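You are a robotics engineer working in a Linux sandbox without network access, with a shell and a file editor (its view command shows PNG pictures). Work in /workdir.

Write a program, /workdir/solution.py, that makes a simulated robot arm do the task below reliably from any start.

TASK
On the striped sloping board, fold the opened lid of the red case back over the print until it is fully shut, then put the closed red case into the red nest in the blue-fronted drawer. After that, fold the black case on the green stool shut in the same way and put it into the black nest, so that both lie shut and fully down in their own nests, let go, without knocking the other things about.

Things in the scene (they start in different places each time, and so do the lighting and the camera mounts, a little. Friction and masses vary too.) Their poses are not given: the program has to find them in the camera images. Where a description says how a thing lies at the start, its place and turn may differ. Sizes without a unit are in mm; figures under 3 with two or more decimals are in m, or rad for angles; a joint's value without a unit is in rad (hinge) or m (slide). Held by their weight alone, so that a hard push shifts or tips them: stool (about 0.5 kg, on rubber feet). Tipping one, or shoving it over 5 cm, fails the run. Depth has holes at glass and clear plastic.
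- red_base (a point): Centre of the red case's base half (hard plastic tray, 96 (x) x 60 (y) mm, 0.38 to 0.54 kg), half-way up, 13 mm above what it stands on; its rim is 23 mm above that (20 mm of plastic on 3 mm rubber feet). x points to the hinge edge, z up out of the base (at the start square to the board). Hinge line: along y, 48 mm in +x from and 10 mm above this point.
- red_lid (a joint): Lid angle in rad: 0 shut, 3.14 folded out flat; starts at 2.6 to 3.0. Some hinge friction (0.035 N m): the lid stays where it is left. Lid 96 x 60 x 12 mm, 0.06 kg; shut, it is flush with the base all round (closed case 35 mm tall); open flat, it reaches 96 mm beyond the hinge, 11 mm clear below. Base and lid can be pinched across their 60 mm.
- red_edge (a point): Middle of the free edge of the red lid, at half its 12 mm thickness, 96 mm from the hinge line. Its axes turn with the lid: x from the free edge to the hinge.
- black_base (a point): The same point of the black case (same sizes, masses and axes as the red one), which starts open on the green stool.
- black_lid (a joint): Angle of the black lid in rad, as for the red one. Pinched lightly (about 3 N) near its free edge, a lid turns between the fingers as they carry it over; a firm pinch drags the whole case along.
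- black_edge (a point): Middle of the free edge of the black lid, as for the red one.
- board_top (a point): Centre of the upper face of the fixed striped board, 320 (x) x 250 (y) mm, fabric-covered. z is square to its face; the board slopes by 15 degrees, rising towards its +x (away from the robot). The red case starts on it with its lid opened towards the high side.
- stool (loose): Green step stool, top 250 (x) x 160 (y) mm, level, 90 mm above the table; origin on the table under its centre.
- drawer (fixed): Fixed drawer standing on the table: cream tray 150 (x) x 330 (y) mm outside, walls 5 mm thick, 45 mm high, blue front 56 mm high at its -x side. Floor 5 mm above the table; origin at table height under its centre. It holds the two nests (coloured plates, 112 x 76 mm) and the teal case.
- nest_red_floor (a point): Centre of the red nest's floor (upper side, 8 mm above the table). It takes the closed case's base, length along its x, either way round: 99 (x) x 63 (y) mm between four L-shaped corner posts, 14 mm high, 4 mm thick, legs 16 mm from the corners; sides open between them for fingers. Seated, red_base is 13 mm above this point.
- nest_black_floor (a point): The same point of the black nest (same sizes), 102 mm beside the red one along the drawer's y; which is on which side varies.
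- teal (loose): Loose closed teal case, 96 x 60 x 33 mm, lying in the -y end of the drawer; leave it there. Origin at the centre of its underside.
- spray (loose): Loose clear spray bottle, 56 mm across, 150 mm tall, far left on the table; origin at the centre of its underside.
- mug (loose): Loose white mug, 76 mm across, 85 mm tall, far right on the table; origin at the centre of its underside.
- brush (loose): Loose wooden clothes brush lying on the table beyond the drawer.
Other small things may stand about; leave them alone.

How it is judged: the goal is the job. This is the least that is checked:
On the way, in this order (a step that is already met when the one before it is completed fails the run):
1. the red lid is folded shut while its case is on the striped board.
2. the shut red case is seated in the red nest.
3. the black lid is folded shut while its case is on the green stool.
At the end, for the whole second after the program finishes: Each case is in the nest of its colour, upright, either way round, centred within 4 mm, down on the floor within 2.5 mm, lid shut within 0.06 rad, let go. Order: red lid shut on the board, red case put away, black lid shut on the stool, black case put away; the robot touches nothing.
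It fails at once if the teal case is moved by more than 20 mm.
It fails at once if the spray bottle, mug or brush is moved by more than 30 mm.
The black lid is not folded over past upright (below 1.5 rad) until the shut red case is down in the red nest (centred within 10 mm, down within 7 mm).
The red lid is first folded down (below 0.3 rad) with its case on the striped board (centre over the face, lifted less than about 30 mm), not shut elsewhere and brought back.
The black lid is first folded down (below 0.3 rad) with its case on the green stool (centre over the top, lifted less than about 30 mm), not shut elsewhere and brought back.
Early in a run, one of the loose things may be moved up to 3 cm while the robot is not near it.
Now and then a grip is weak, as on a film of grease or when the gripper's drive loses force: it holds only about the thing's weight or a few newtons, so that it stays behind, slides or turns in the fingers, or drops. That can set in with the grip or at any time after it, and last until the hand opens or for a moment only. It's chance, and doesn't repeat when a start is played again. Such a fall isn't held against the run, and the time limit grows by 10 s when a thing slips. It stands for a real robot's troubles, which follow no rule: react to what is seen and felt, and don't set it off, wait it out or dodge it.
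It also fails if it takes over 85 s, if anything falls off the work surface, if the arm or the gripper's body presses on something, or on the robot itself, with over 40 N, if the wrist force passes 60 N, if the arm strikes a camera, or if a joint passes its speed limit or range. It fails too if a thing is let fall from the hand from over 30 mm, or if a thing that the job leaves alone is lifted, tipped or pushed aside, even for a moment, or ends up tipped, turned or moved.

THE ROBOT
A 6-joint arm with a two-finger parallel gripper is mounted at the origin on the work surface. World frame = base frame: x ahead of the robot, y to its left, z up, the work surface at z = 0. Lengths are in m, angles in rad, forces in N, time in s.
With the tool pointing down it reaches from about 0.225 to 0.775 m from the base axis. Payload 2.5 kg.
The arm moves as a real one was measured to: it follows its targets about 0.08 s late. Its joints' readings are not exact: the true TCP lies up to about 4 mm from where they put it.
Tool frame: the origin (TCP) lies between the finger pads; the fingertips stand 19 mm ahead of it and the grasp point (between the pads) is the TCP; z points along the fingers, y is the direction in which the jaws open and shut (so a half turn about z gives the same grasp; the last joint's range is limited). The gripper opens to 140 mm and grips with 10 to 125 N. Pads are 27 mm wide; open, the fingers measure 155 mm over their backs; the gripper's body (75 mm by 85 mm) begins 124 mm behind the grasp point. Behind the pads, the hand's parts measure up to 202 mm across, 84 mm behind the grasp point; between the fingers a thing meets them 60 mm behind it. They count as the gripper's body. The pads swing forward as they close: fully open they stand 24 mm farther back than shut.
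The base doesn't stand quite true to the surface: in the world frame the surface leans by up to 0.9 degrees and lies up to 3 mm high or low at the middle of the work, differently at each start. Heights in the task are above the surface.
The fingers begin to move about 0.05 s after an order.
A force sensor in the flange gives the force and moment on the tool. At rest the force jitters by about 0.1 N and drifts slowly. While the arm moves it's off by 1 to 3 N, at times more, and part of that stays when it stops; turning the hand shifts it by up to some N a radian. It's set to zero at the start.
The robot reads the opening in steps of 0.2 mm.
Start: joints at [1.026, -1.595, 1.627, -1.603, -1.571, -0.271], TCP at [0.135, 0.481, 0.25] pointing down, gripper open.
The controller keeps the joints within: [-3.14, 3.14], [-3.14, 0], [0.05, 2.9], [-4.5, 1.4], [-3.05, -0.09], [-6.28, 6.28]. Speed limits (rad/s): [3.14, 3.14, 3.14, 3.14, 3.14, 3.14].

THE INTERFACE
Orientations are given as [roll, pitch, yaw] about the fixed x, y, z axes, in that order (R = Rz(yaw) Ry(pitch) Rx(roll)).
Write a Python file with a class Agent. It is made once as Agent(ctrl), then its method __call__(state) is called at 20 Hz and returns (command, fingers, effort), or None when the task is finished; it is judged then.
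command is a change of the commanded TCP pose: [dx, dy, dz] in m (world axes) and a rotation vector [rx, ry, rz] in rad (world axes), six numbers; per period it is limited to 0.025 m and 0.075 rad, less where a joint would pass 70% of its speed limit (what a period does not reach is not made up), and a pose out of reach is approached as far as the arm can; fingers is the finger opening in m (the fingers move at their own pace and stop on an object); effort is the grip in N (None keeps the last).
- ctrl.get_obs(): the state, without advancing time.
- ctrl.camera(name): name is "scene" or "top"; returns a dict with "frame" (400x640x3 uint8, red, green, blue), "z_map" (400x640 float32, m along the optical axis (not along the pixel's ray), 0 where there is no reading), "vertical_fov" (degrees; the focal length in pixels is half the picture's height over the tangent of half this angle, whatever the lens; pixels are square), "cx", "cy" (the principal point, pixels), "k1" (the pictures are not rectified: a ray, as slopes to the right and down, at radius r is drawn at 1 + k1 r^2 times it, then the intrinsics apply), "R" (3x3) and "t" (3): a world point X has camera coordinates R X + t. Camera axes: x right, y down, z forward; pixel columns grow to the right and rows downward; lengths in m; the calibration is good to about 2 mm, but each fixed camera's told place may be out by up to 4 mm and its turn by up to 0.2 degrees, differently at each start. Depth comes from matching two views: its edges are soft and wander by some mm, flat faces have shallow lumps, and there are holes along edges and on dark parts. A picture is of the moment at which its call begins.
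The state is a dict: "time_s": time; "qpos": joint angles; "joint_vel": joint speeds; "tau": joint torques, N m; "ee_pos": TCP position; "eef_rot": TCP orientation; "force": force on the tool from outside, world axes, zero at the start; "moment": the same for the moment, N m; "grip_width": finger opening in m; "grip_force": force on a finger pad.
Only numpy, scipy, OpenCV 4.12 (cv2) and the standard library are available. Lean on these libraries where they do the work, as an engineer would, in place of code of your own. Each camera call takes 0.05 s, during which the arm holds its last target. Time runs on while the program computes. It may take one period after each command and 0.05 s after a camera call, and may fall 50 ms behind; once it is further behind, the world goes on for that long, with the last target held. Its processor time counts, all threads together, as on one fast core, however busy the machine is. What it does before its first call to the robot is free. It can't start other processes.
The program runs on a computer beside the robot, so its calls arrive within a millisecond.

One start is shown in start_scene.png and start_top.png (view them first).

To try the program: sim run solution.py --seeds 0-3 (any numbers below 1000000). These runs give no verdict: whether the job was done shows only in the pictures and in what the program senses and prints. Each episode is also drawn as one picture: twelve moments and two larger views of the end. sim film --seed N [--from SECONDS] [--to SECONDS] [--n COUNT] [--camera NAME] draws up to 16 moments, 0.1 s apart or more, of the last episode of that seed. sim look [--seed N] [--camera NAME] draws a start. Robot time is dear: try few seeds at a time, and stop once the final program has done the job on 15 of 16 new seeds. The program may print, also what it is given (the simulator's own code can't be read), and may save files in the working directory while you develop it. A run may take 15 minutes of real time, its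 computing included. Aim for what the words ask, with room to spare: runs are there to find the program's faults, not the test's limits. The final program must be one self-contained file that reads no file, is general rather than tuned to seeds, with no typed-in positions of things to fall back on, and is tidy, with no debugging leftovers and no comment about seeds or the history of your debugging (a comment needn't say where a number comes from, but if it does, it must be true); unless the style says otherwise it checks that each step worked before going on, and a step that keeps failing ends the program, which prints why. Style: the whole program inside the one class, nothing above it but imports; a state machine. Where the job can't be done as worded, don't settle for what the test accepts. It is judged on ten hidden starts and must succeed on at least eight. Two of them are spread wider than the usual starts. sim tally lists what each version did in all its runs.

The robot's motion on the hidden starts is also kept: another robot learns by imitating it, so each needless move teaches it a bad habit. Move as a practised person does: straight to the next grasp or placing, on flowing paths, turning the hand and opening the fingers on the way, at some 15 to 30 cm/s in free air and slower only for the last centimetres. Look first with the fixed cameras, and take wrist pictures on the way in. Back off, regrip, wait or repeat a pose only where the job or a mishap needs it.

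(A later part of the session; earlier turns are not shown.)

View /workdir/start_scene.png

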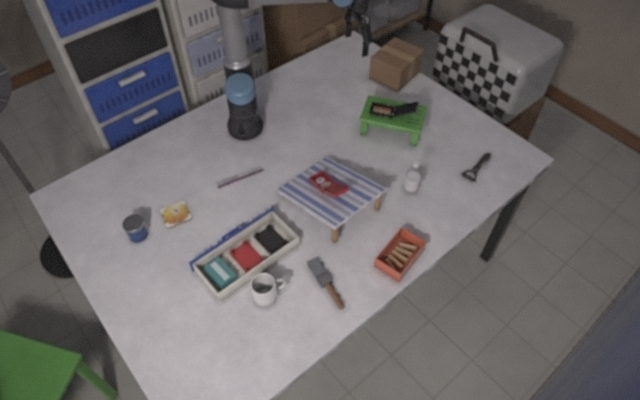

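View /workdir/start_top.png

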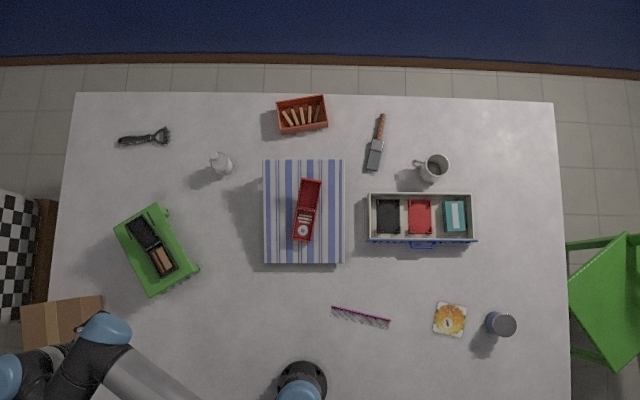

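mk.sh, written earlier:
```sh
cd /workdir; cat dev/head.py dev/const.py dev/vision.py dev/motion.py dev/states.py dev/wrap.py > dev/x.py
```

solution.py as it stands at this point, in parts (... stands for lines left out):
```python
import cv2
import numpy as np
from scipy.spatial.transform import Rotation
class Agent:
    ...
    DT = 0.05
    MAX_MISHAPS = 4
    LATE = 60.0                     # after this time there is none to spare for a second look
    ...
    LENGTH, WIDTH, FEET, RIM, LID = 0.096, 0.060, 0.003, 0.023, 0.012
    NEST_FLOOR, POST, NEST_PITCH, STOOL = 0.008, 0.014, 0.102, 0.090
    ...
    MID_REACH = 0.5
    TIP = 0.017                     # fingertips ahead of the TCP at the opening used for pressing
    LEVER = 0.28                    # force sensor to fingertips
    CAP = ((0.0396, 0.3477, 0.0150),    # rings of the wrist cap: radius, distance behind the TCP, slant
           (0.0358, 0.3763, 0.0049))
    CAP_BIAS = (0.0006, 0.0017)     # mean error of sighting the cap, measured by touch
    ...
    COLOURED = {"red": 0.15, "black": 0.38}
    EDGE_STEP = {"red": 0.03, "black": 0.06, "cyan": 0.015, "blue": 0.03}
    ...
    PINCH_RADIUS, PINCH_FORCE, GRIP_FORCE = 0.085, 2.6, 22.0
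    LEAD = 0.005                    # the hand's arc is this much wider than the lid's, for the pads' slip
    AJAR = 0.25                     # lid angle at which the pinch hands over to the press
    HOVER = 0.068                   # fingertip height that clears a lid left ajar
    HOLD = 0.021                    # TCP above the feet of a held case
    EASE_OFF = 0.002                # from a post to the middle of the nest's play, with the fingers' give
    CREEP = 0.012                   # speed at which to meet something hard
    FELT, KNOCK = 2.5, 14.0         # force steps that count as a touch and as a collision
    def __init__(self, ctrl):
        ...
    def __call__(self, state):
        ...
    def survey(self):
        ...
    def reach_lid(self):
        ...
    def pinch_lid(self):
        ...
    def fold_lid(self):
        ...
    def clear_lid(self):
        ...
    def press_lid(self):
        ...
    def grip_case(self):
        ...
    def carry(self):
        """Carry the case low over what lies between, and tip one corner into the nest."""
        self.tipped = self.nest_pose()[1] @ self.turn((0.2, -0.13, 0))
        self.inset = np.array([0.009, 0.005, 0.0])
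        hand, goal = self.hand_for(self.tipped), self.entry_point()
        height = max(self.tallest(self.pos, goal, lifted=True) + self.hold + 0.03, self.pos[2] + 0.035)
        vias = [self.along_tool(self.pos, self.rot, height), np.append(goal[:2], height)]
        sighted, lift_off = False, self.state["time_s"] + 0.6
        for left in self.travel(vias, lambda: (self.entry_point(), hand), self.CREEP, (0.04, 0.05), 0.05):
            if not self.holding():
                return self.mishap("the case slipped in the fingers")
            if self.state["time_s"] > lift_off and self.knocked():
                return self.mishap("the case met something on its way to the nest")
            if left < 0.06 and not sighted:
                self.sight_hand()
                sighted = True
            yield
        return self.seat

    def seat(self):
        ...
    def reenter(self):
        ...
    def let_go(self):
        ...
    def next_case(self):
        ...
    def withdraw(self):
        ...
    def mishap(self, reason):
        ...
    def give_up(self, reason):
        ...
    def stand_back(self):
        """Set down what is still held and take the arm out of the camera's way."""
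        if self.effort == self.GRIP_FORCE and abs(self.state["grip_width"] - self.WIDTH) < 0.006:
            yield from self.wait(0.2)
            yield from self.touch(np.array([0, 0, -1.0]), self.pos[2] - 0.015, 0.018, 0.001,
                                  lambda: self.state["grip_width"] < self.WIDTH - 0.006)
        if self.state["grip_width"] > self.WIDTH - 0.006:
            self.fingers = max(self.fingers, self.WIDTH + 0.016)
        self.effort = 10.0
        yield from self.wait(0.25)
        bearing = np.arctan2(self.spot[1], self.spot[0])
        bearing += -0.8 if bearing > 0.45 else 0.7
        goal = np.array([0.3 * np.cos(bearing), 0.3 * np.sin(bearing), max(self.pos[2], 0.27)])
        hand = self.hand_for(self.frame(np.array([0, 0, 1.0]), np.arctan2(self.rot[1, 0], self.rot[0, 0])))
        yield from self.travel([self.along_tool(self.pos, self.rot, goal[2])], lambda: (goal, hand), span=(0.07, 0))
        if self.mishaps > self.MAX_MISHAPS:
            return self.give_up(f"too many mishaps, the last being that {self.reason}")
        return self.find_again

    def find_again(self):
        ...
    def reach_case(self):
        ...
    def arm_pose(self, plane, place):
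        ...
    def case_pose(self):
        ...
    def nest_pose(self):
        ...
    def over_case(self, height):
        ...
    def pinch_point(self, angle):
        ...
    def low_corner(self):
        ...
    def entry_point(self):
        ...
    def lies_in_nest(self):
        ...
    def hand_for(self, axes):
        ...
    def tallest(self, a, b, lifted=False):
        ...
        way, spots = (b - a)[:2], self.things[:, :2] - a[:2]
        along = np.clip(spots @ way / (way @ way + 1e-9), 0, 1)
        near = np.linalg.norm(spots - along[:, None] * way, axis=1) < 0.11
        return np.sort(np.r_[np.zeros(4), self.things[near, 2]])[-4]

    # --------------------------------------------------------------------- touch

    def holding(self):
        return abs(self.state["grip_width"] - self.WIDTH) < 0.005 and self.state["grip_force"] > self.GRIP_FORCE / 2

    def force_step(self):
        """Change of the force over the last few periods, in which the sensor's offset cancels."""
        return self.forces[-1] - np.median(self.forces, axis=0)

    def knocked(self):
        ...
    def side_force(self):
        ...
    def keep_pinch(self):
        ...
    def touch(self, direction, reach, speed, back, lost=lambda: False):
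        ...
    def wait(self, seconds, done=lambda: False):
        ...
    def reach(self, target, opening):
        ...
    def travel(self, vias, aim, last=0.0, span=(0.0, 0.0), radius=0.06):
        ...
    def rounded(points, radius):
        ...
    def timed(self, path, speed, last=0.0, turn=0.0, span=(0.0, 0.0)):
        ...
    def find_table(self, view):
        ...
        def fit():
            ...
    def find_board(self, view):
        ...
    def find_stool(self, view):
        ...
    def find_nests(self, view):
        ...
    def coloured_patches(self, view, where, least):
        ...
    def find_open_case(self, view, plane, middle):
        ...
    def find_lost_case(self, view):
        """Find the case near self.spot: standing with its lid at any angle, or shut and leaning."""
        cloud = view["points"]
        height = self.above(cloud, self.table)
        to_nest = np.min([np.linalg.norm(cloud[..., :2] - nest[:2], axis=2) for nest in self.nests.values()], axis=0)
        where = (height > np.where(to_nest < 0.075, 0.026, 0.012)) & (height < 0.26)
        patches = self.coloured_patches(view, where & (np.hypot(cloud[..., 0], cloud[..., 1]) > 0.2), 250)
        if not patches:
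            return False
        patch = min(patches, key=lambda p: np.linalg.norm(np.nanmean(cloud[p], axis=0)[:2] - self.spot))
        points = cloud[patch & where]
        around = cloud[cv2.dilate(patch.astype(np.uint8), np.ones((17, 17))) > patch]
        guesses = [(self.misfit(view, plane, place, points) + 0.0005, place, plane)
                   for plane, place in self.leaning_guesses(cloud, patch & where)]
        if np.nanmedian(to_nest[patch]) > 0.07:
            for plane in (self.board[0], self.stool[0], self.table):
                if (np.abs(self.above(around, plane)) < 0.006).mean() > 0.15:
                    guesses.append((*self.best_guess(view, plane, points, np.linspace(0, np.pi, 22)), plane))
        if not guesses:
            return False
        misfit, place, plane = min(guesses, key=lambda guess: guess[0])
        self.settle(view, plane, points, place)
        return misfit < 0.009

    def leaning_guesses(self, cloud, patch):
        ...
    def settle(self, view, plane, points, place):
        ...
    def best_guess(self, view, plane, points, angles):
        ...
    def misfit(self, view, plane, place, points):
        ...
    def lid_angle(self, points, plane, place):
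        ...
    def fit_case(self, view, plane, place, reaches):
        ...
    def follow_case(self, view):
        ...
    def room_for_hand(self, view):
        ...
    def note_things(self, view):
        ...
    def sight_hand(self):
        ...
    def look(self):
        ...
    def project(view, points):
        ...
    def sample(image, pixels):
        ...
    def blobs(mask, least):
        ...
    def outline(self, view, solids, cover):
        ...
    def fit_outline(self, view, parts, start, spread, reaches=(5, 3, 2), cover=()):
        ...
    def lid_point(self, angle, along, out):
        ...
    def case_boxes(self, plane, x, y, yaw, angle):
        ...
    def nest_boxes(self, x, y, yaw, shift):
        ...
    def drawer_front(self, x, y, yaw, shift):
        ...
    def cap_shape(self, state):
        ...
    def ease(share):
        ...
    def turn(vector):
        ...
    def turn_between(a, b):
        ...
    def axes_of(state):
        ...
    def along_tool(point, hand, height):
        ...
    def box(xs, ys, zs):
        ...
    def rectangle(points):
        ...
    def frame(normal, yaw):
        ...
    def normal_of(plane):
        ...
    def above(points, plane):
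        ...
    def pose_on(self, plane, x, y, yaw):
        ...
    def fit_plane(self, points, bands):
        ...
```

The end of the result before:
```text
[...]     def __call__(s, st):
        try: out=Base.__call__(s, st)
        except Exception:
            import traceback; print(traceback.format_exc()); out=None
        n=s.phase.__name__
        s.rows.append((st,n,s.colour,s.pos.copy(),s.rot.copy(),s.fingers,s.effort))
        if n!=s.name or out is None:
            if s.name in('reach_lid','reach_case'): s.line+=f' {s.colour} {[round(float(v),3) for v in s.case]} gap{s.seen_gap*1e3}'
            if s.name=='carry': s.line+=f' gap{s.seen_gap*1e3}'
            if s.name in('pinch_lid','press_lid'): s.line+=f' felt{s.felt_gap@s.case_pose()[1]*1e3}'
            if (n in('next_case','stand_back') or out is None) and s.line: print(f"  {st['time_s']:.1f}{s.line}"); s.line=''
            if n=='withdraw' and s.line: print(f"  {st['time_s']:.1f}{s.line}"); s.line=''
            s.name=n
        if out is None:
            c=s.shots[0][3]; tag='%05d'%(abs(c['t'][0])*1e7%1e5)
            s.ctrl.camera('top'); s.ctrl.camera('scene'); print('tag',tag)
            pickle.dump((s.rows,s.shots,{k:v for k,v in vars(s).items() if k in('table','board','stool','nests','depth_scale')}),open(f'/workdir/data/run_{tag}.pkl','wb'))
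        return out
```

```bash
cd /workdir && python3 - <<'E'
s=open('solution.py').read()
s=s.replace("""        if np.nanmedian(to_nest[patch]) > 0.07:
            for plane""","""        over_nest = np.nanmedian(to_nest[patch]) < 0.07
        if not over_nest:
            for plane""")
s=s.replace("""        misfit, place, plane = min(guesses, key=lambda guess: guess[0])
        self.settle(view, plane, points, place)
""","""        misfit, self.case, self.plane = min(guesses, key=lambda guess: guess[0])
        if not over_nest:               # there the plates and the drawer's shadows would mislead the outline
            self.settle(view, self.plane, points, self.case)
""")
open('solution.py','w').write(s)
E
python3 dev/v5.py 79034 16382 18697 23402; sh dev/mk.sh; sim run dev/x.py --seeds 12-15
```

```text
0.0013 79034 11.8 True [ 0.42   0.138  6.053 -0.007] [0.248 0.042] h 0.054 [ 0.607 -0.165 -0.068]
0.001 79034 44.6 True [ 0.608 -0.266  3.028  0.   ] [0.084 0.02 ] h 0.0139 [ 0.601 -0.267 -0.068]
0.0011 16382 15.3 True [ 0.596 -0.255  3.132  0.   ] [0.077 0.134] h 0.0171 [ 0.58  -0.264 -0.096]
0.0013 16382 43.2 True [ 0.579 -0.355  3.132  0.   ] [0.046 0.129] h 0.0183 [ 0.57  -0.366 -0.096]
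0.0015 skip
0.0013 skip
0.0013 skip
9 skip
0.0028 18697 34.4 True [ 0.615 -0.23   2.968  0.   ] [0.108 0.136] h 0.0183 [ 0.608 -0.236 -0.136]
0.0009 23402 33.0 True [ 0.549 -0.219  3.116  0.   ] [-0.073 -0.041] h 0.0097 [ 0.55  -0.218 -0.083]
seed 12: ran (34.0 s)
  peaks (forces smoothed over 0.04 s; joint_speed as a share of its limit): {'wrist_N': 15.98, 'joint_speed': 0.26}
  printed:
      15.2 red [0.494, 0.162, 6.027, 2.86] gap[-0.2  1.3] felt[ 0.  -1.1  0. ] felt[ 0.  -1.5 -0. ] gap[0.5 0.1] z10.7 x-2.6 y-1.6 z-0.1
      31.8 black [0.489, 0.405, 3.186, 2.827] gap[1.9 1.8] felt[0. 0. 0.] felt[-0.  -0.1 -1.5] gap[ 1.2 -0.3] z9.2 x-1.1 y-1.9 z-0.8
    Both cases are shut and in their nests.
    tag 39486
seed 13: ran (33.6 s)
  peaks (forces smoothed over 0.04 s; joint_speed as a share of its limit): {'wrist_N': 10.44, 'joint_speed': 0.51}
  printed:
      15.1 red [0.536, 0.163, 6.009, 2.846] gap[1.9 1.6] felt[ 0.  -1.1 -0. ] felt[ 0.  -1.3 -0. ] gap[ 2.7 -2.5] z9.2 x-2.8 y-1.9 z-0.9
      31.4 black [0.469, 0.318, 0.412, 2.844] gap[2.4 2.8] felt[ 0.  -1.1  0. ] felt[-0.   0.5 -0.3] gap[ 2.9 -1.1] z10.7 x-1.7 y-0.8 z-0.7
    Both cases are shut and in their nests.
    tag 43166
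seed 14: ran (33.45 s)
  peaks (forces smoothed over 0.04 s; joint_speed as a share of its limit): {'wrist_N': 12.54, 'joint_speed': 0.28}
  printed:
      14.3 red [0.427, 0.005, 0.19, 2.676] gap[-2.5  2.8] felt[0. 0. 0.] felt[ 0.  -0.1  0. ] gap[-0.3  0.6] z9.2 x0.2 y-0.5 z-0.9
      31.2 black [0.385, 0.471, 6.12, 2.83] gap[-2.4  5.4] felt[ 0.   5.5 -0. ] felt[0.  2.6 0.5] gap[-1.3  1.6] z10.7 x-2.7 y0.4 z-0.6
    Both cases are shut and in their nests.
    tag 17225
seed 15: ran (33.8 s)
  peaks (forces smoothed over 0.04 s; joint_speed as a share of its limit): {'wrist_N': 10.87, 'joint_speed': 0.32}
  printed:
      15.2 red [0.487, 0.163, 6.077, 2.708] gap[-1.7  2.7] felt[0. 0. 0.] felt[-0. -1. -0.] gap[-0.  -0.5] z9.8 x-2.7 y-2.5 z-0.8
      31.6 black [0.424, 0.446, 3.889, 2.652] gap[ 1.5 -0.3] felt[0. 4. 0.] felt[ 0.   4.6 -1.5] gap[1.6 1.2] z9.8 x1.0 y-0.5 z-0.3
    Both cases are shut and in their nests.
    tag 50339
seed 12 drawn, picture: /workdir/pics/film_43_12.png
seed 13 drawn, picture: /workdir/pics/film_43_13.png
seed 14 drawn, picture: /workdir/pics/film_43_14.png
seed 15 drawn, picture: /workdir/pics/film_43_15.png
4 run
```

View /workdir/pics/film_43_15.png

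```bash
cd /workdir && sim tally | tail -30; awk 'length>120' solution.py; python3 -m pyflakes solution.py
```

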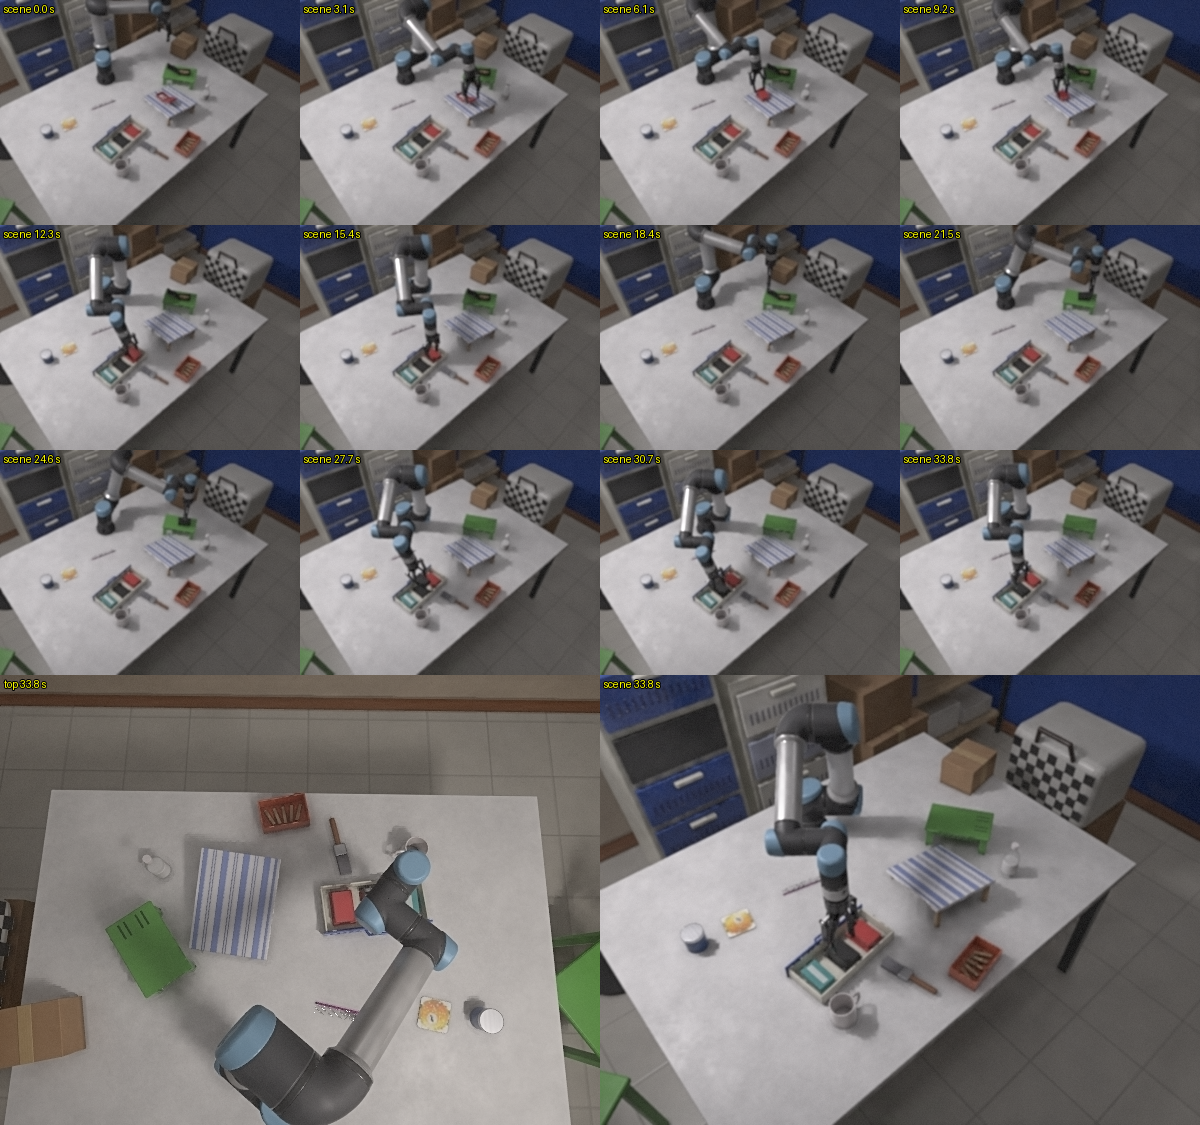

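```text
version 1, dev/cap.py: 12 runs, on seeds 0-11; peak wrist force 0 N, highest fall 0 mm, largest shift of a thing to be left alone 0 mm
version 2, dev/x.py: 1 runs, on seeds 1; peak wrist force 66 N, highest fall 0 mm, largest shift of a thing to be left alone 0 mm
version 3, dev/x.py: 1 runs, on seeds 1; peak wrist force 43 N, highest fall 0 mm, largest shift of a thing to be left alone 0 mm
version 4, dev/x.py: 1 runs, on seeds 1; peak wrist force 20 N, highest fall 0 mm, largest shift of a thing to be left alone 0 mm
version 5, dev/x.py: 4 runs, on seeds 0-3; peak wrist force 48 N, highest fall 0 mm, largest shift of a thing to be left alone 0 mm
version 6, dev/x.py: 4 runs, on seeds 0-3; peak wrist force 24 N, highest fall 1 mm, largest shift of a thing to be left alone 0 mm
version 7, dev/x.py: 4 runs, on seeds 0-3; peak wrist force 21 N, highest fall 0 mm, largest shift of a thing to be left alone 0 mm
version 8, dev/x.py: 8 runs, on seeds 3-10; peak wrist force 30 N, highest fall 3 mm, largest shift of a thing to be left alone 0 mm
version 9, dev/x.py: 4 runs, on seeds 0-3; peak wrist force 68 N, highest fall 55 mm, largest shift of a thing to be left alone 0 mm
version 10, dev/x.py: 4 runs, on seeds 12-15; peak wrist force 16 N, highest fall 0 mm, largest shift of a thing to be left alone 0 mm
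The program as it stands hasn't run.
        flat = cv2.morphologyEx(cv2.morphologyEx(flat, cv2.MORPH_CLOSE, np.ones((3, 3))), cv2.MORPH_OPEN, np.ones((7, 7)))
                beyond = max(0.0, *(self.lid_point(angle, self.LENGTH, out)[0] - self.LENGTH / 2 for out in (0, self.LID)))
        spots = lid[0] + self.box(np.linspace(0.2, 0.8, 7), np.linspace(0.3, 0.7, 4), (0.5,)) @ (lid[[4, 2, 1]] - lid[0])
        return np.min(outside, axis=0).clip(0, 0.02).mean() + np.nan_to_num(through).clip(0, 0.02).mean() + 0.005 * printed
```

```bash
cd /workdir && cat dev/log.py; python3 dev/log.py 18697 26 32.5 2
```

```text
import sys,pickle,numpy as np
np.set_printoptions(precision=1,suppress=True,linewidth=200,sign=' ')
rows,_,_=pickle.load(open(f'/workdir/data/run_{sys.argv[1]}.pkl','rb'))
a,b=map(float,sys.argv[2:4]);k=int(sys.argv[4]) if len(sys.argv)>4 else 1
for st,n,c,p,R,w,e in rows[::k]:
    if a<=st['time_s']<=b: print(f"{st['time_s']:.2f} {n[:6]} w{w*1e3:.2f} {st['grip_width']*1e3:.1f} g{st['grip_force']:.1f} F",st['force'],'M',st['moment']*10,'p',st['ee_pos']*1e3,'e',(st['ee_pos']-p)*1e3)
26.05 carry w45.00 59.1 g22.7 F [ 3.5 -3.  -2.7] M [-2.5 -1.5 -1.5] p [ 454.3  232.9  152.4] e [-10.6  30.4  -0.4]
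26.15 carry w45.00 59.1 g22.7 F [ 1.9 -2.  -4. ] M [-3.1 -1.  -1.3] p [ 463.   207.5  152.4] e [-10.6  30.5  -0.4]
26.25 carry w45.00 59.1 g22.7 F [ 3.1 -2.2 -3.7] M [-3.3 -0.7 -1.3] p [ 471.7  182.1  152.4] e [-10.6  30.5  -0.4]
26.35 carry w45.00 59.1 g22.7 F [ 4.  -1.6 -4.2] M [-3.  -0.5 -1.5] p [ 480.4  156.7  152.4] e [-10.6  30.5  -0.4]
26.45 carry w45.00 59.1 g22.7 F [ 5.  -2.4 -6.8] M [-4.1 -0.2 -1.4] p [ 489.   131.3  152.4] e [-10.6  30.5  -0.4]
26.55 carry w45.00 59.1 g22.7 F [ 4.9 -2.3 -4.3] M [-4.   0.  -1.5] p [ 497.7  105.9  152.4] e [-10.6  30.6  -0.4]
26.65 carry w45.00 59.1 g22.7 F [ 4.7 -1.9 -4.3] M [-4.7  0.3 -1.5] p [ 506.4   80.6  152.4] e [-10.6  30.6  -0.4]
26.75 carry w45.00 59.1 g22.7 F [ 3.8 -2.7 -4.1] M [-4.6  0.9 -1.4] p [ 515.1   55.2  152.4] e [-10.6  30.6  -0.4]
26.85 carry w45.00 59.1 g22.7 F [ 4.2 -2.1 -4.4] M [-4.9  1.3 -1.5] p [ 523.8   29.8  152.4] e [-10.6  30.6  -0.4]
26.95 carry w45.00 59.1 g22.7 F [ 4.5 -2.5 -3.4] M [-5.6  1.6 -1.4] p [ 532.4    4.4  152.4] e [-10.6  30.6  -0.4]
27.05 carry w45.00 59.1 g22.7 F [ 5.1 -3.8 -4.9] M [-6.2  1.7 -1.5] p [541.1 -21.  152.4] e [-10.6  30.6  -0.4]
27.15 carry w45.00 59.1 g22.7 F [ 4.1 -2.6 -3.6] M [-6.1  2.2 -1.4] p [549.8 -46.4 152.4] e [-10.6  30.6  -0.4]
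27.25 carry w45.00 59.1 g22.7 F [ 2.6 -2.9 -3.7] M [-6.5  2.8 -1.2] p [558.5 -71.8 152.4] e [-10.6  30.6  -0.4]
27.35 carry w45.00 59.1 g22.7 F [ 3.1 -1.8 -4.4] M [-7.   3.2 -1.1] p [567.2 -97.2 152.4] e [-10.6  30.6  -0.4]
27.45 carry w45.00 59.1 g22.7 F [ 4.4 -3.  -4.1] M [-7.3  2.9 -1.4] p [ 575.9 -122.6  152.4] e [-10.6  30.6  -0.4]
27.55 carry w45.00 59.1 g22.7 F [ 3.1 -3.2 -3.3] M [-7.3  3.3 -1.3] p [ 584.6 -148.1  152.4] e [-10.6  30.6  -0.4]
27.65 carry w45.00 59.1 g22.7 F [ 3.  -3.7 -2. ] M [-7.1  3.5 -1.2] p [ 593.3 -173.5  152.4] e [-10.5  30.5   1.7]
27.75 carry w45.00 59.1 g22.7 F [ 3.2 -4.1 -0.7] M [-8.   3.  -1.3] p [ 602.1 -198.8  150.7] e [-8.9 26.1 13.7]
27.85 carry w45.00 59.1 g22.8 F [ 3.9 -6.2 -2.7] M [-11.9   1.5  -2.3] p [ 609.7 -220.9  139.8] e [-4.1 12.2 24.6]
28.00 carry w45.00 59.1 g22.9 F [ 3.4 -3.3 -1.2] M [-7.   4.  -1.1] p [ 613.  -232.8  114.1] e [-1.9  1.5 19.1]
28.10 carry w45.00 59.1 g22.9 F [ 3.3 -3.6 -3.3] M [-8.2  3.7 -1.3] p [ 614.5 -234.3   98.6] e [-1.3  0.4 20.3]
28.20 carry w45.00 59.1 g22.8 F [ 3.9 -2.8 -4.2] M [-8.4  3.7 -1.3] p [ 615.3 -234.4   81. ] e [-1.   0.4 16. ]
28.30 carry w45.00 59.1 g22.8 F [ 3.1 -2.9 -4.1] M [-8.  4. -1.] p [ 615.8 -234.6   67. ] e [-0.7  0.3 11.8]
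28.40 carry w45.00 59.1 g22.8 F [ 4.  -3.4 -4.3] M [-7.9  4.2 -1.1] p [ 616.1 -234.7   56.6] e [-0.6  0.3  7.4]
28.50 carry w45.00 59.1 g22.8 F [ 3.2 -3.  -4. ] M [-7.9  4.1 -1.1] p [ 616.2 -234.7   49.7] e [-0.5  0.3  3.8]
28.60 seat w45.00 59.1 g22.8 F [ 2.5 -2.6 -4.1] M [-7.6  4.1 -1. ] p [ 616.3 -234.8   45.9] e [-0.4  0.2  1.7]
28.70 seat w45.00 59.1 g22.8 F [ 2.4 -3.  -3.2] M [-7.6  4.  -1. ] p [ 616.4 -234.8   44. ] e [-0.4  0.2  1.4]
28.80 seat w45.00 59.1 g22.8 F [ 2.5 -3.3 -3.7] M [-7.9  3.8 -1. ] p [ 616.4 -234.8   42.4] e [-0.3  0.1  1.4]
28.90 seat w45.00 59.1 g22.8 F [ 2.5 -3.6 -3.8] M [-7.8  4.  -0.9] p [ 616.4 -234.8   40.8] e [-0.3  0.1  1.4]
29.00 seat w45.00 59.1 g22.8 F [ 2.7 -3.1 -4. ] M [-7.9  3.9 -1. ] p [ 616.4 -234.8   39.2] e [-0.3  0.1  1.4]
29.10 seat w45.00 59.1 g23.3 F [ 1.5 -2.7  1.5] M [-3.9  4.4  0.1] p [ 616.6 -234.8   37.9] e [-0.1  0.1 -4. ]
29.20 seat w45.00 59.1 g22.8 F [ 2.9 -3.6 -3.2] M [-7.1  4.7 -0.9] p [ 616.3 -234.7   39.5] e [-0.4  0.2 -2.4]
29.30 seat w45.00 59.1 g22.9 F [ 3.6 -3.2 -3.4] M [-7.7  2.9 -1.5] p [ 616.4 -234.9   41.5] e [ 1.5 -0.2 -0.4]
29.40 seat w45.00 58.9 g25.4 F [ 4.9 -3.5 -1.2] M [-4.5 -0.9 -1.5] p [ 615.1 -234.7   41.6] e [ 2.  -0.3 -0.3]
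29.50 seat w45.00 58.9 g25.2 F [ 4.3 -3.8 -2.1] M [-8.1 -0.2 -2.2] p [ 613.4 -234.5   41.7] e [ 2.1 -0.3 -0.2]
29.60 seat w45.00 58.9 g25.2 F [ 6.2 -4.3 -2.1] M [-9.1 -6.5 -4.1] p [ 611.7 -234.2   41.7] e [ 2.1 -0.3 -0.2]
29.70 seat w45.00 58.9 g25.1 F [ 7.3 -4.  -2.9] M [-10.2 -13.2  -6.2] p [ 610.8 -234.1   42. ] e [-1.3  0.2  0.1]
29.80 seat w45.00 58.9 g25.3 F [ 2.3 -3.5 -1.8] M [-6.3  3.9 -0.8] p [ 611.7 -234.2   41.7] e [-0.2  1.  -0.2]
29.90 seat w45.00 58.9 g25.2 F [ 2.8 -2.6 -1.6] M [-3.2  3.2 -0.8] p [ 611.8 -234.7   41.6] e [ 0.1  2.2 -0.3]
30.00 seat w45.00 58.9 g25.1 F [ 3.5 -2.9 -2.4] M [-5.8  3.7 -0.9] p [ 611.5 -236.4   41.5] e [ 0.   2.4 -0.4]
30.10 seat w45.00 58.9 g25.1 F [ 2.6 -0.3 -2.7] M [ 0.6  5.6  1.2] p [ 611.2 -238.    41.4] e [-0.5 -0.9 -0.5]
30.20 seat w45.00 58.9 g25.2 F [ 2.4 -3.2 -3.4] M [-8.7  6.1 -0.9] p [ 611.2 -237.8   41.3] e [-0.5 -0.7 -0.6]
30.30 seat w45.00 58.9 g25.2 F [ 2.5 -3.6 -2.9] M [-8.6  5.8 -0.8] p [ 611.3 -237.    41.3] e [-0.7 -0.3  0.3]
30.40 seat w45.00 58.9 g25.7 F [ 0.5 -2.1  3.8] M [ 0.7  7.4  0.9] p [ 611.5 -236.9   40.9] e [-1.1 -1.   2. ]
30.50 stand_ w45.00 58.9 g26.5 F [-2.8 -0.5 13.2] M [  6.9  17.6   2.5] p [ 612.3 -236.4   40.2] e [ 0.4  0.3 -0.3]
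30.60 stand_ w45.00 58.9 g25.6 F [ 3.1 -0.2  3.1] M [ 3.8  0.4 -0.4] p [ 612.3 -236.2   40.7] e [ 0.3  0.5  0.2]
30.70 stand_ w45.00 58.9 g25.8 F [ 3.1  0.4  5.1] M [ 7.6 -0.6  0. ] p [ 612.2 -236.3   40.6] e [ 0.3  0.4  2. ]
30.80 stand_ w45.00 58.9 g26.3 F [  0.7   1.5  11.3] M [ 15.1   4.    1.5] p [ 612.3 -236.3   40.2] e [ 0.4  0.4 -1.1]
30.90 stand_ w76.00 58.9 g25.2 F [ 4.3 -1.9 -2.8] M [-2.7 -0.6 -0.6] p [ 612.  -236.4   41.1] e [ 0.   0.3 -0.2]
31.00 stand_ w76.00 68.8 g0.0 F [ 3.7 -2.9  0.2] M [-4.5  0.2 -1.4] p [ 611.9 -236.6   41.2] e [-0.   0.1 -0.1]
31.10 stand_ w76.00 75.9 g0.0 F [ 3.7 -2.6 -0.1] M [-4.4  0.2 -1.4] p [ 611.9 -236.7   41.3] e [ 0.  0. -0.]
31.20 stand_ w76.00 75.9 g0.0 F [ 3.9 -2.9 -0.6] M [-4.4  0.3 -1.4] p [ 611.8 -236.7   41.4] e [ 0.3  0.5 -3. ]
31.30 stand_ w76.00 75.9 g0.0 F [ 4.1 -3.3 -0.1] M [-4.3  0.5 -1. ] p [ 611.5 -237.    43.9] e [ 1.   1.4 -9.2]
31.40 stand_ w76.00 75.9 g0.0 F [ 4.  -2.9 -1.4] M [-4.6  0.4 -1.2] p [ 610.5 -238.    51.2] e [  1.7   2.6 -16.7]
31.50 stand_ w76.00 75.9 g0.0 F [ 3.8 -2.8 -0.7] M [-4.2  0.5 -1.1] p [ 609.  -240.1   64.6] e [  2.6   3.6 -23.8]
31.60 stand_ w76.00 75.9 g0.0 F [ 2.7 -3.  -1.2] M [-4.4  0.4 -1.2] p [ 606.8 -243.    84. ] e [  3.4   4.5 -30.1]
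31.70 stand_ w76.00 75.9 g0.0 F [ 3.8 -3.4 -1.2] M [-4.3  0.6 -1.1] p [ 604.  -246.8  108.8] e [  3.7   4.7 -31.9]
31.80 stand_ w76.00 75.9 g0.0 F [ 2.9 -3.  -0.1] M [-4.4  0.7 -1. ] p [ 601.  -250.8  135.3] e [  3.8   4.6 -31.9]
31.90 stand_ w76.00 75.9 g0.0 F [ 4.  -2.8  0.4] M [-4.3  0.6 -1.2] p [ 597.9 -254.8  161.9] e [  3.8   4.6 -31.8]
32.00 stand_ w76.00 75.9 g0.0 F [ 4.7 -3.1  0.3] M [-4.3  0.5 -1.2] p [ 594.8 -258.7  188.4] e [  4.1   4.3 -31.8]
32.10 stand_ w76.00 75.9 g0.0 F [ 3.5 -3.9 -0.7] M [-5.  -0.6 -1.7] p [ 591.3 -262.3  214.9] e [  8.3  -1.2 -30.9]
32.20 stand_ w76.00 75.9 g0.0 F [ 5.6 -4.   0.3] M [-5.8 -1.7 -1.9] p [ 584.6 -261.7  240.4] e [ 16.3 -13.2 -23.4]
32.30 stand_ w76.00 75.9 g0.0 F [ 4.8 -3.   2.3] M [-5.3 -0.7 -1.3] p [ 571.5 -251.4  260.1] e [ 20.5 -22.4  -9.7]
32.40 stand_ w76.00 75.9 g0.0 F [ 3.9 -2.9  0.7] M [-3.9 -0.4 -1.4] p [ 554.7 -233.2  268.9] e [ 20.8 -25.1  -1.1]
32.50 stand_ w76.00 75.9 g0.0 F [ 4.6 -3.2  0.6] M [-3.6 -0.3 -1.3] p [ 537.3 -212.3  270.2] e [ 20.6 -25.1   0.2]
```

```bash
cd /workdir && python3 - <<'E'
s=open('solution.py').read()
def rep(a,b):
    global s
    assert s.count(a)==1,a
    s=s.replace(a,b)
rep('''        """Carry the case low over what lies between, and tip one corner into the nest."""
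''','''        """Carry the case low over what lies between, and tip one corner into the nest.

        If the grip weakens once the case is in the air, the nest is the safest place to set it down.
        """
''')
rep("""            if not self.holding():
                return self.mishap("the case slipped in the fingers")
            if self.state["time_s"] > lift_off and self.knocked():
""","""            airborne = self.state["time_s"] > lift_off
            if not (self.in_hand() if airborne else self.holding()):
                return self.mishap("the case slipped in the fingers")
            if airborne and self.knocked():
""")
rep("""    def holding(self):
        return abs(self.state["grip_width"] - self.WIDTH) < 0.005 and self.state["grip_force"] > self.GRIP_FORCE / 2
""","""    def in_hand(self):
        return self.effort == self.GRIP_FORCE and abs(self.state["grip_width"] - self.WIDTH) < 0.005

    def holding(self):
        return self.in_hand() and self.state["grip_force"] > self.GRIP_FORCE / 2
""")
rep("""        if self.effort == self.GRIP_FORCE and abs(self.state["grip_width"] - self.WIDTH) < 0.006:
            yield from self.wait(0.2)
            yield from self.touch(np.array([0, 0, -1.0]), self.pos[2] - 0.015, 0.018, 0.001,
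                                  lambda: self.state["grip_width"] < self.WIDTH - 0.006)
        if self.state["grip_width"] > self.WIDTH - 0.006:
""","""        if self.in_hand():
            yield from self.wait(0.2)
            down = np.array([0, 0, -1.0])
            yield from self.touch(down, self.pos[2] - 0.015, 0.018, 0.001, lost=lambda: not self.in_hand())
        if self.state["grip_width"] > self.WIDTH - 0.006:
""")
rep("""        flat = cv2.morphologyEx(cv2.morphologyEx(flat, cv2.MORPH_CLOSE, np.ones((3, 3))), cv2.MORPH_OPEN, np.ones((7, 7)))
        faces = self.blobs(flat, 250)
""","""        flat = cv2.morphologyEx(flat, cv2.MORPH_CLOSE, np.ones((3, 3)))
        faces = self.blobs(cv2.morphologyEx(flat, cv2.MORPH_OPEN, np.ones((7, 7))), 250)
""")
rep("""                beyond = max(0.0, *(self.lid_point(angle, self.LENGTH, out)[0] - self.LENGTH / 2 for out in (0, self.LID)))
""","""                edge = max(self.lid_point(angle, self.LENGTH, out)[0] for out in (0, self.LID))
                beyond = max(0.0, edge - self.LENGTH / 2)
""")
rep("""        spots = lid[0] + self.box(np.linspace(0.2, 0.8, 7), np.linspace(0.3, 0.7, 4), (0.5,)) @ (lid[[4, 2, 1]] - lid[0])
""","""        grid = self.box(np.linspace(0.2, 0.8, 7), np.linspace(0.3, 0.7, 4), (0.5,))
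        spots = lid[0] + grid @ (lid[[4, 2, 1]] - lid[0])
""")
rep("""        return np.min(outside, axis=0).clip(0, 0.02).mean() + np.nan_to_num(through).clip(0, 0.02).mean() + 0.005 * printed
""","""        outside, through = np.min(outside, axis=0), np.nan_to_num(through)
        return outside.clip(0, 0.02).mean() + through.clip(0, 0.02).mean() + 0.005 * printed
""")
open('solution.py','w').write(s)
E
awk 'length>120' solution.py; python3 dev/v5.py 79034 79515 | head -4; sim run solution.py --seeds 100-103
```

```text
0.0013 79034 11.8 True [ 0.42   0.138  6.053 -0.007] [0.248 0.042] h 0.054 [ 0.607 -0.165 -0.068]
0.001 79034 44.6 True [ 0.608 -0.266  3.028  0.   ] [0.084 0.02 ] h 0.0139 [ 0.601 -0.267 -0.068]
0.0012 79515 23.1 True [0.383 0.433 0.19  2.913] [-0.009 -0.004] h 0.09 [ 0.517 -0.181  0.029]
0.0012 79515 30.6 True [0.382 0.432 0.284 3.093] [-0.009 -0.004] h 0.09 [ 0.517 -0.181  0.029]
seed 100: ran (32.85 s)
  peaks (forces smoothed over 0.04 s; joint_speed as a share of its limit): {'wrist_N': 11.76, 'joint_speed': 0.34}
  printed:
    Both cases are shut and in their nests.
seed 101: ran (33.7 s)
  peaks (forces smoothed over 0.04 s; joint_speed as a share of its limit): {'wrist_N': 11.71, 'joint_speed': 0.28}
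  printed:
    Both cases are shut and in their nests.
seed 102: ran (33.55 s)
  peaks (forces smoothed over 0.04 s; joint_speed as a share of its limit): {'wrist_N': 16.45, 'joint_speed': 0.23}
  printed:
    Both cases are shut and in their nests.
seed 103: ran (34.35 s)
  peaks (forces smoothed over 0.04 s; joint_speed as a share of its limit): {'wrist_N': 11.13, 'joint_speed': 0.27}
  printed:
    Both cases are shut and in their nests.
seed 100 drawn, picture: /workdir/pics/film_47_100.png
seed 101 drawn, picture: /workdir/pics/film_47_101.png
seed 102 drawn, picture: /workdir/pics/film_47_102.png
seed 103 drawn, picture: /workdir/pics/film_47_103.png
4 run
```

```bash
cd /workdir && cat > dev/ends.py <<'E'
import sys,glob,cv2,numpy as np
T=[]
for s in sys.argv[1:]:
    f=sorted(glob.glob(f'pics/film_*_{s}.png'),key=lambda f:int(f.split('_')[1]))[-1]
    im=cv2.imread(f)[675:]
    t=np.hstack([im[80:320,80:500],im[120:360,740:1120]]);t=cv2.convertScaleAbs(t,alpha=1.3)
    cv2.putText(t,s,(5,20),0,.7,(0,255,255),2);T.append(t)
cv2.imwrite('pics/ends.png',np.vstack([np.hstack(T[i:i+2]) for i in range(0,len(T),2)]))
E
sim run solution.py --seeds 104-107; python3 dev/ends.py 100 101 102 103 104 105 106 107
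```

View /workdir/pics/ends.png

```text
seed 104: ran (34.1 s)
  peaks (forces smoothed over 0.04 s; joint_speed as a share of its limit): {'wrist_N': 13.01, 'joint_speed': 0.28}
  printed:
    Both cases are shut and in their nests.
seed 105: ran (33.9 s)
  peaks (forces smoothed over 0.04 s; joint_speed as a share of its limit): {'wrist_N': 11.37, 'joint_speed': 0.22}
  printed:
    Both cases are shut and in their nests.
seed 106: ran (33.45 s)
  peaks (forces smoothed over 0.04 s; joint_speed as a share of its limit): {'wrist_N': 15.32, 'joint_speed': 0.27}
  printed:
    Both cases are shut and in their nests.
seed 107: ran (32.75 s)
  peaks (forces smoothed over 0.04 s; joint_speed as a share of its limit): {'wrist_N': 13.88, 'joint_speed': 0.24}
  printed:
    Both cases are shut and in their nests.
seed 104 drawn, picture: /workdir/pics/film_51_104.png
seed 105 drawn, picture: /workdir/pics/film_51_105.png
seed 106 drawn, picture: /workdir/pics/film_51_106.png
seed 107 drawn, picture: /workdir/pics/film_51_107.png
4 run
```

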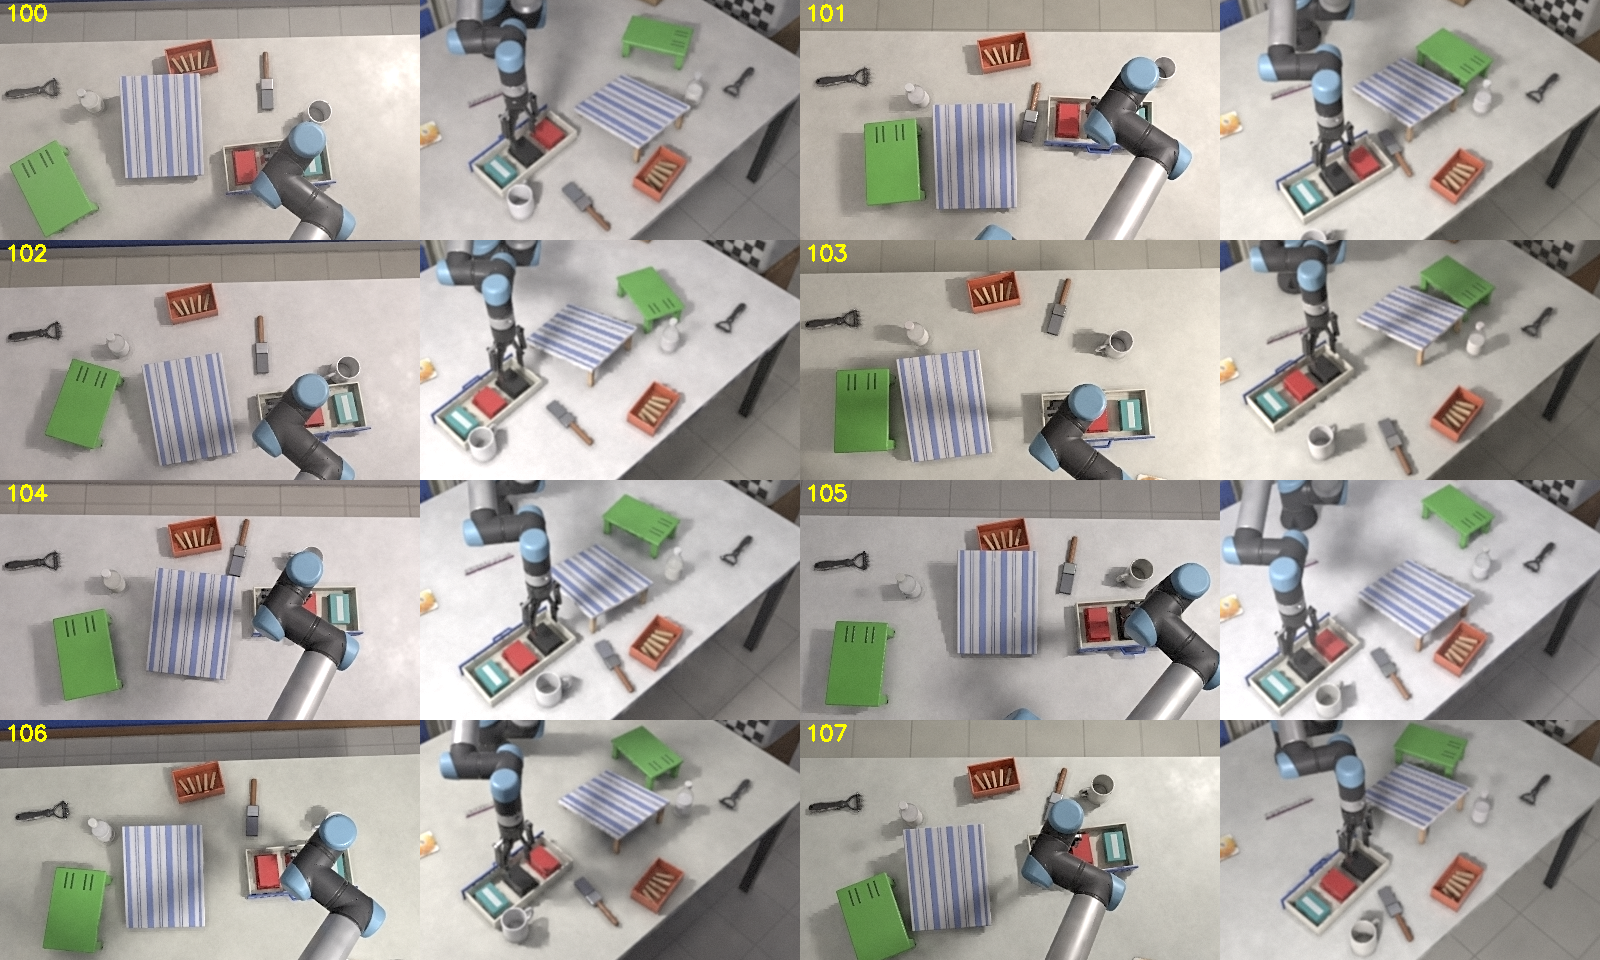

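```bash
cd /workdir && sim run solution.py --seeds 108-111 | grep -v drawn
```

```text
seed 108: ran (32.8 s)
  peaks (forces smoothed over 0.04 s; joint_speed as a share of its limit): {'wrist_N': 14.19, 'joint_speed': 0.56}
  printed:
    Both cases are shut and in their nests.
seed 109: ran (33.2 s)
  peaks (forces smoothed over 0.04 s; joint_speed as a share of its limit): {'wrist_N': 11.77, 'joint_speed': 0.24}
  printed:
    Both cases are shut and in their nests.
seed 110: ran (32.7 s)
  peaks (forces smoothed over 0.04 s; joint_speed as a share of its limit): {'wrist_N': 13.96, 'joint_speed': 0.26}
  printed:
    Both cases are shut and in their nests.
seed 111: ran (33.0 s)
  peaks (forces smoothed over 0.04 s; joint_speed as a share of its limit): {'wrist_N': 9.64, 'joint_speed': 0.38}
  printed:
    Both cases are shut and in their nests.
4 run
```

```bash
cd /workdir && sim run solution.py --seeds 112-115 | grep -v drawn; python3 dev/ends.py 108 109 110 111 112 113 114 115; sim tally | tail -3
```

View /workdir/pics/ends.png

```text
seed 112: ran (33.15 s)
  peaks (forces smoothed over 0.04 s; joint_speed as a share of its limit): {'wrist_N': 16.44, 'joint_speed': 0.33}
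  printed:
    Both cases are shut and in their nests.
seed 113: ran (32.85 s)
  peaks (forces smoothed over 0.04 s; joint_speed as a share of its limit): {'wrist_N': 10.96, 'joint_speed': 0.49}
  printed:
    Both cases are shut and in their nests.
seed 114: ran (34.95 s)
  peaks (forces smoothed over 0.04 s; joint_speed as a share of its limit): {'wrist_N': 11.73, 'joint_speed': 0.22}
  printed:
    Both cases are shut and in their nests.
seed 115: ran (34.55 s)
  peaks (forces smoothed over 0.04 s; joint_speed as a share of its limit): {'wrist_N': 16.93, 'joint_speed': 0.22}
  printed:
    Both cases are shut and in their nests.
4 run
version 9, dev/x.py: 4 runs, on seeds 0-3; peak wrist force 68 N, highest fall 55 mm, largest shift of a thing to be left alone 0 mm
version 10, dev/x.py: 4 runs, on seeds 12-15; peak wrist force 16 N, highest fall 0 mm, largest shift of a thing to be left alone 0 mm
version 11, solution.py as it stands: 16 runs, on seeds 100-115; peak wrist force 17 N, highest fall 0 mm, largest shift of a thing to be left alone 0 mm
```

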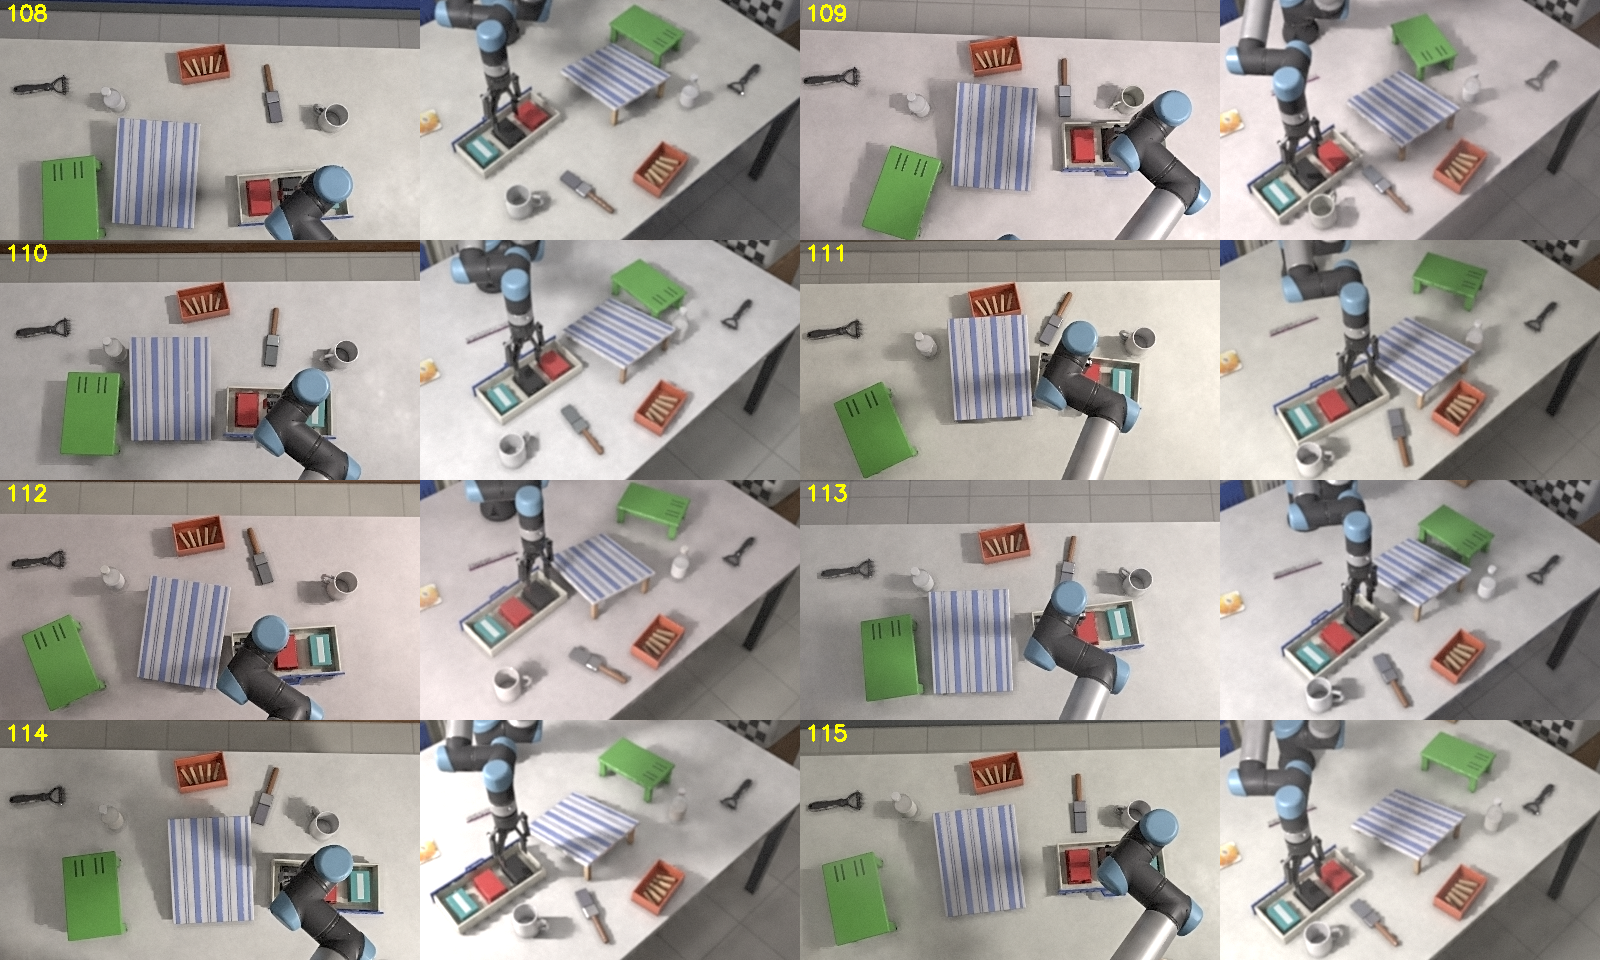

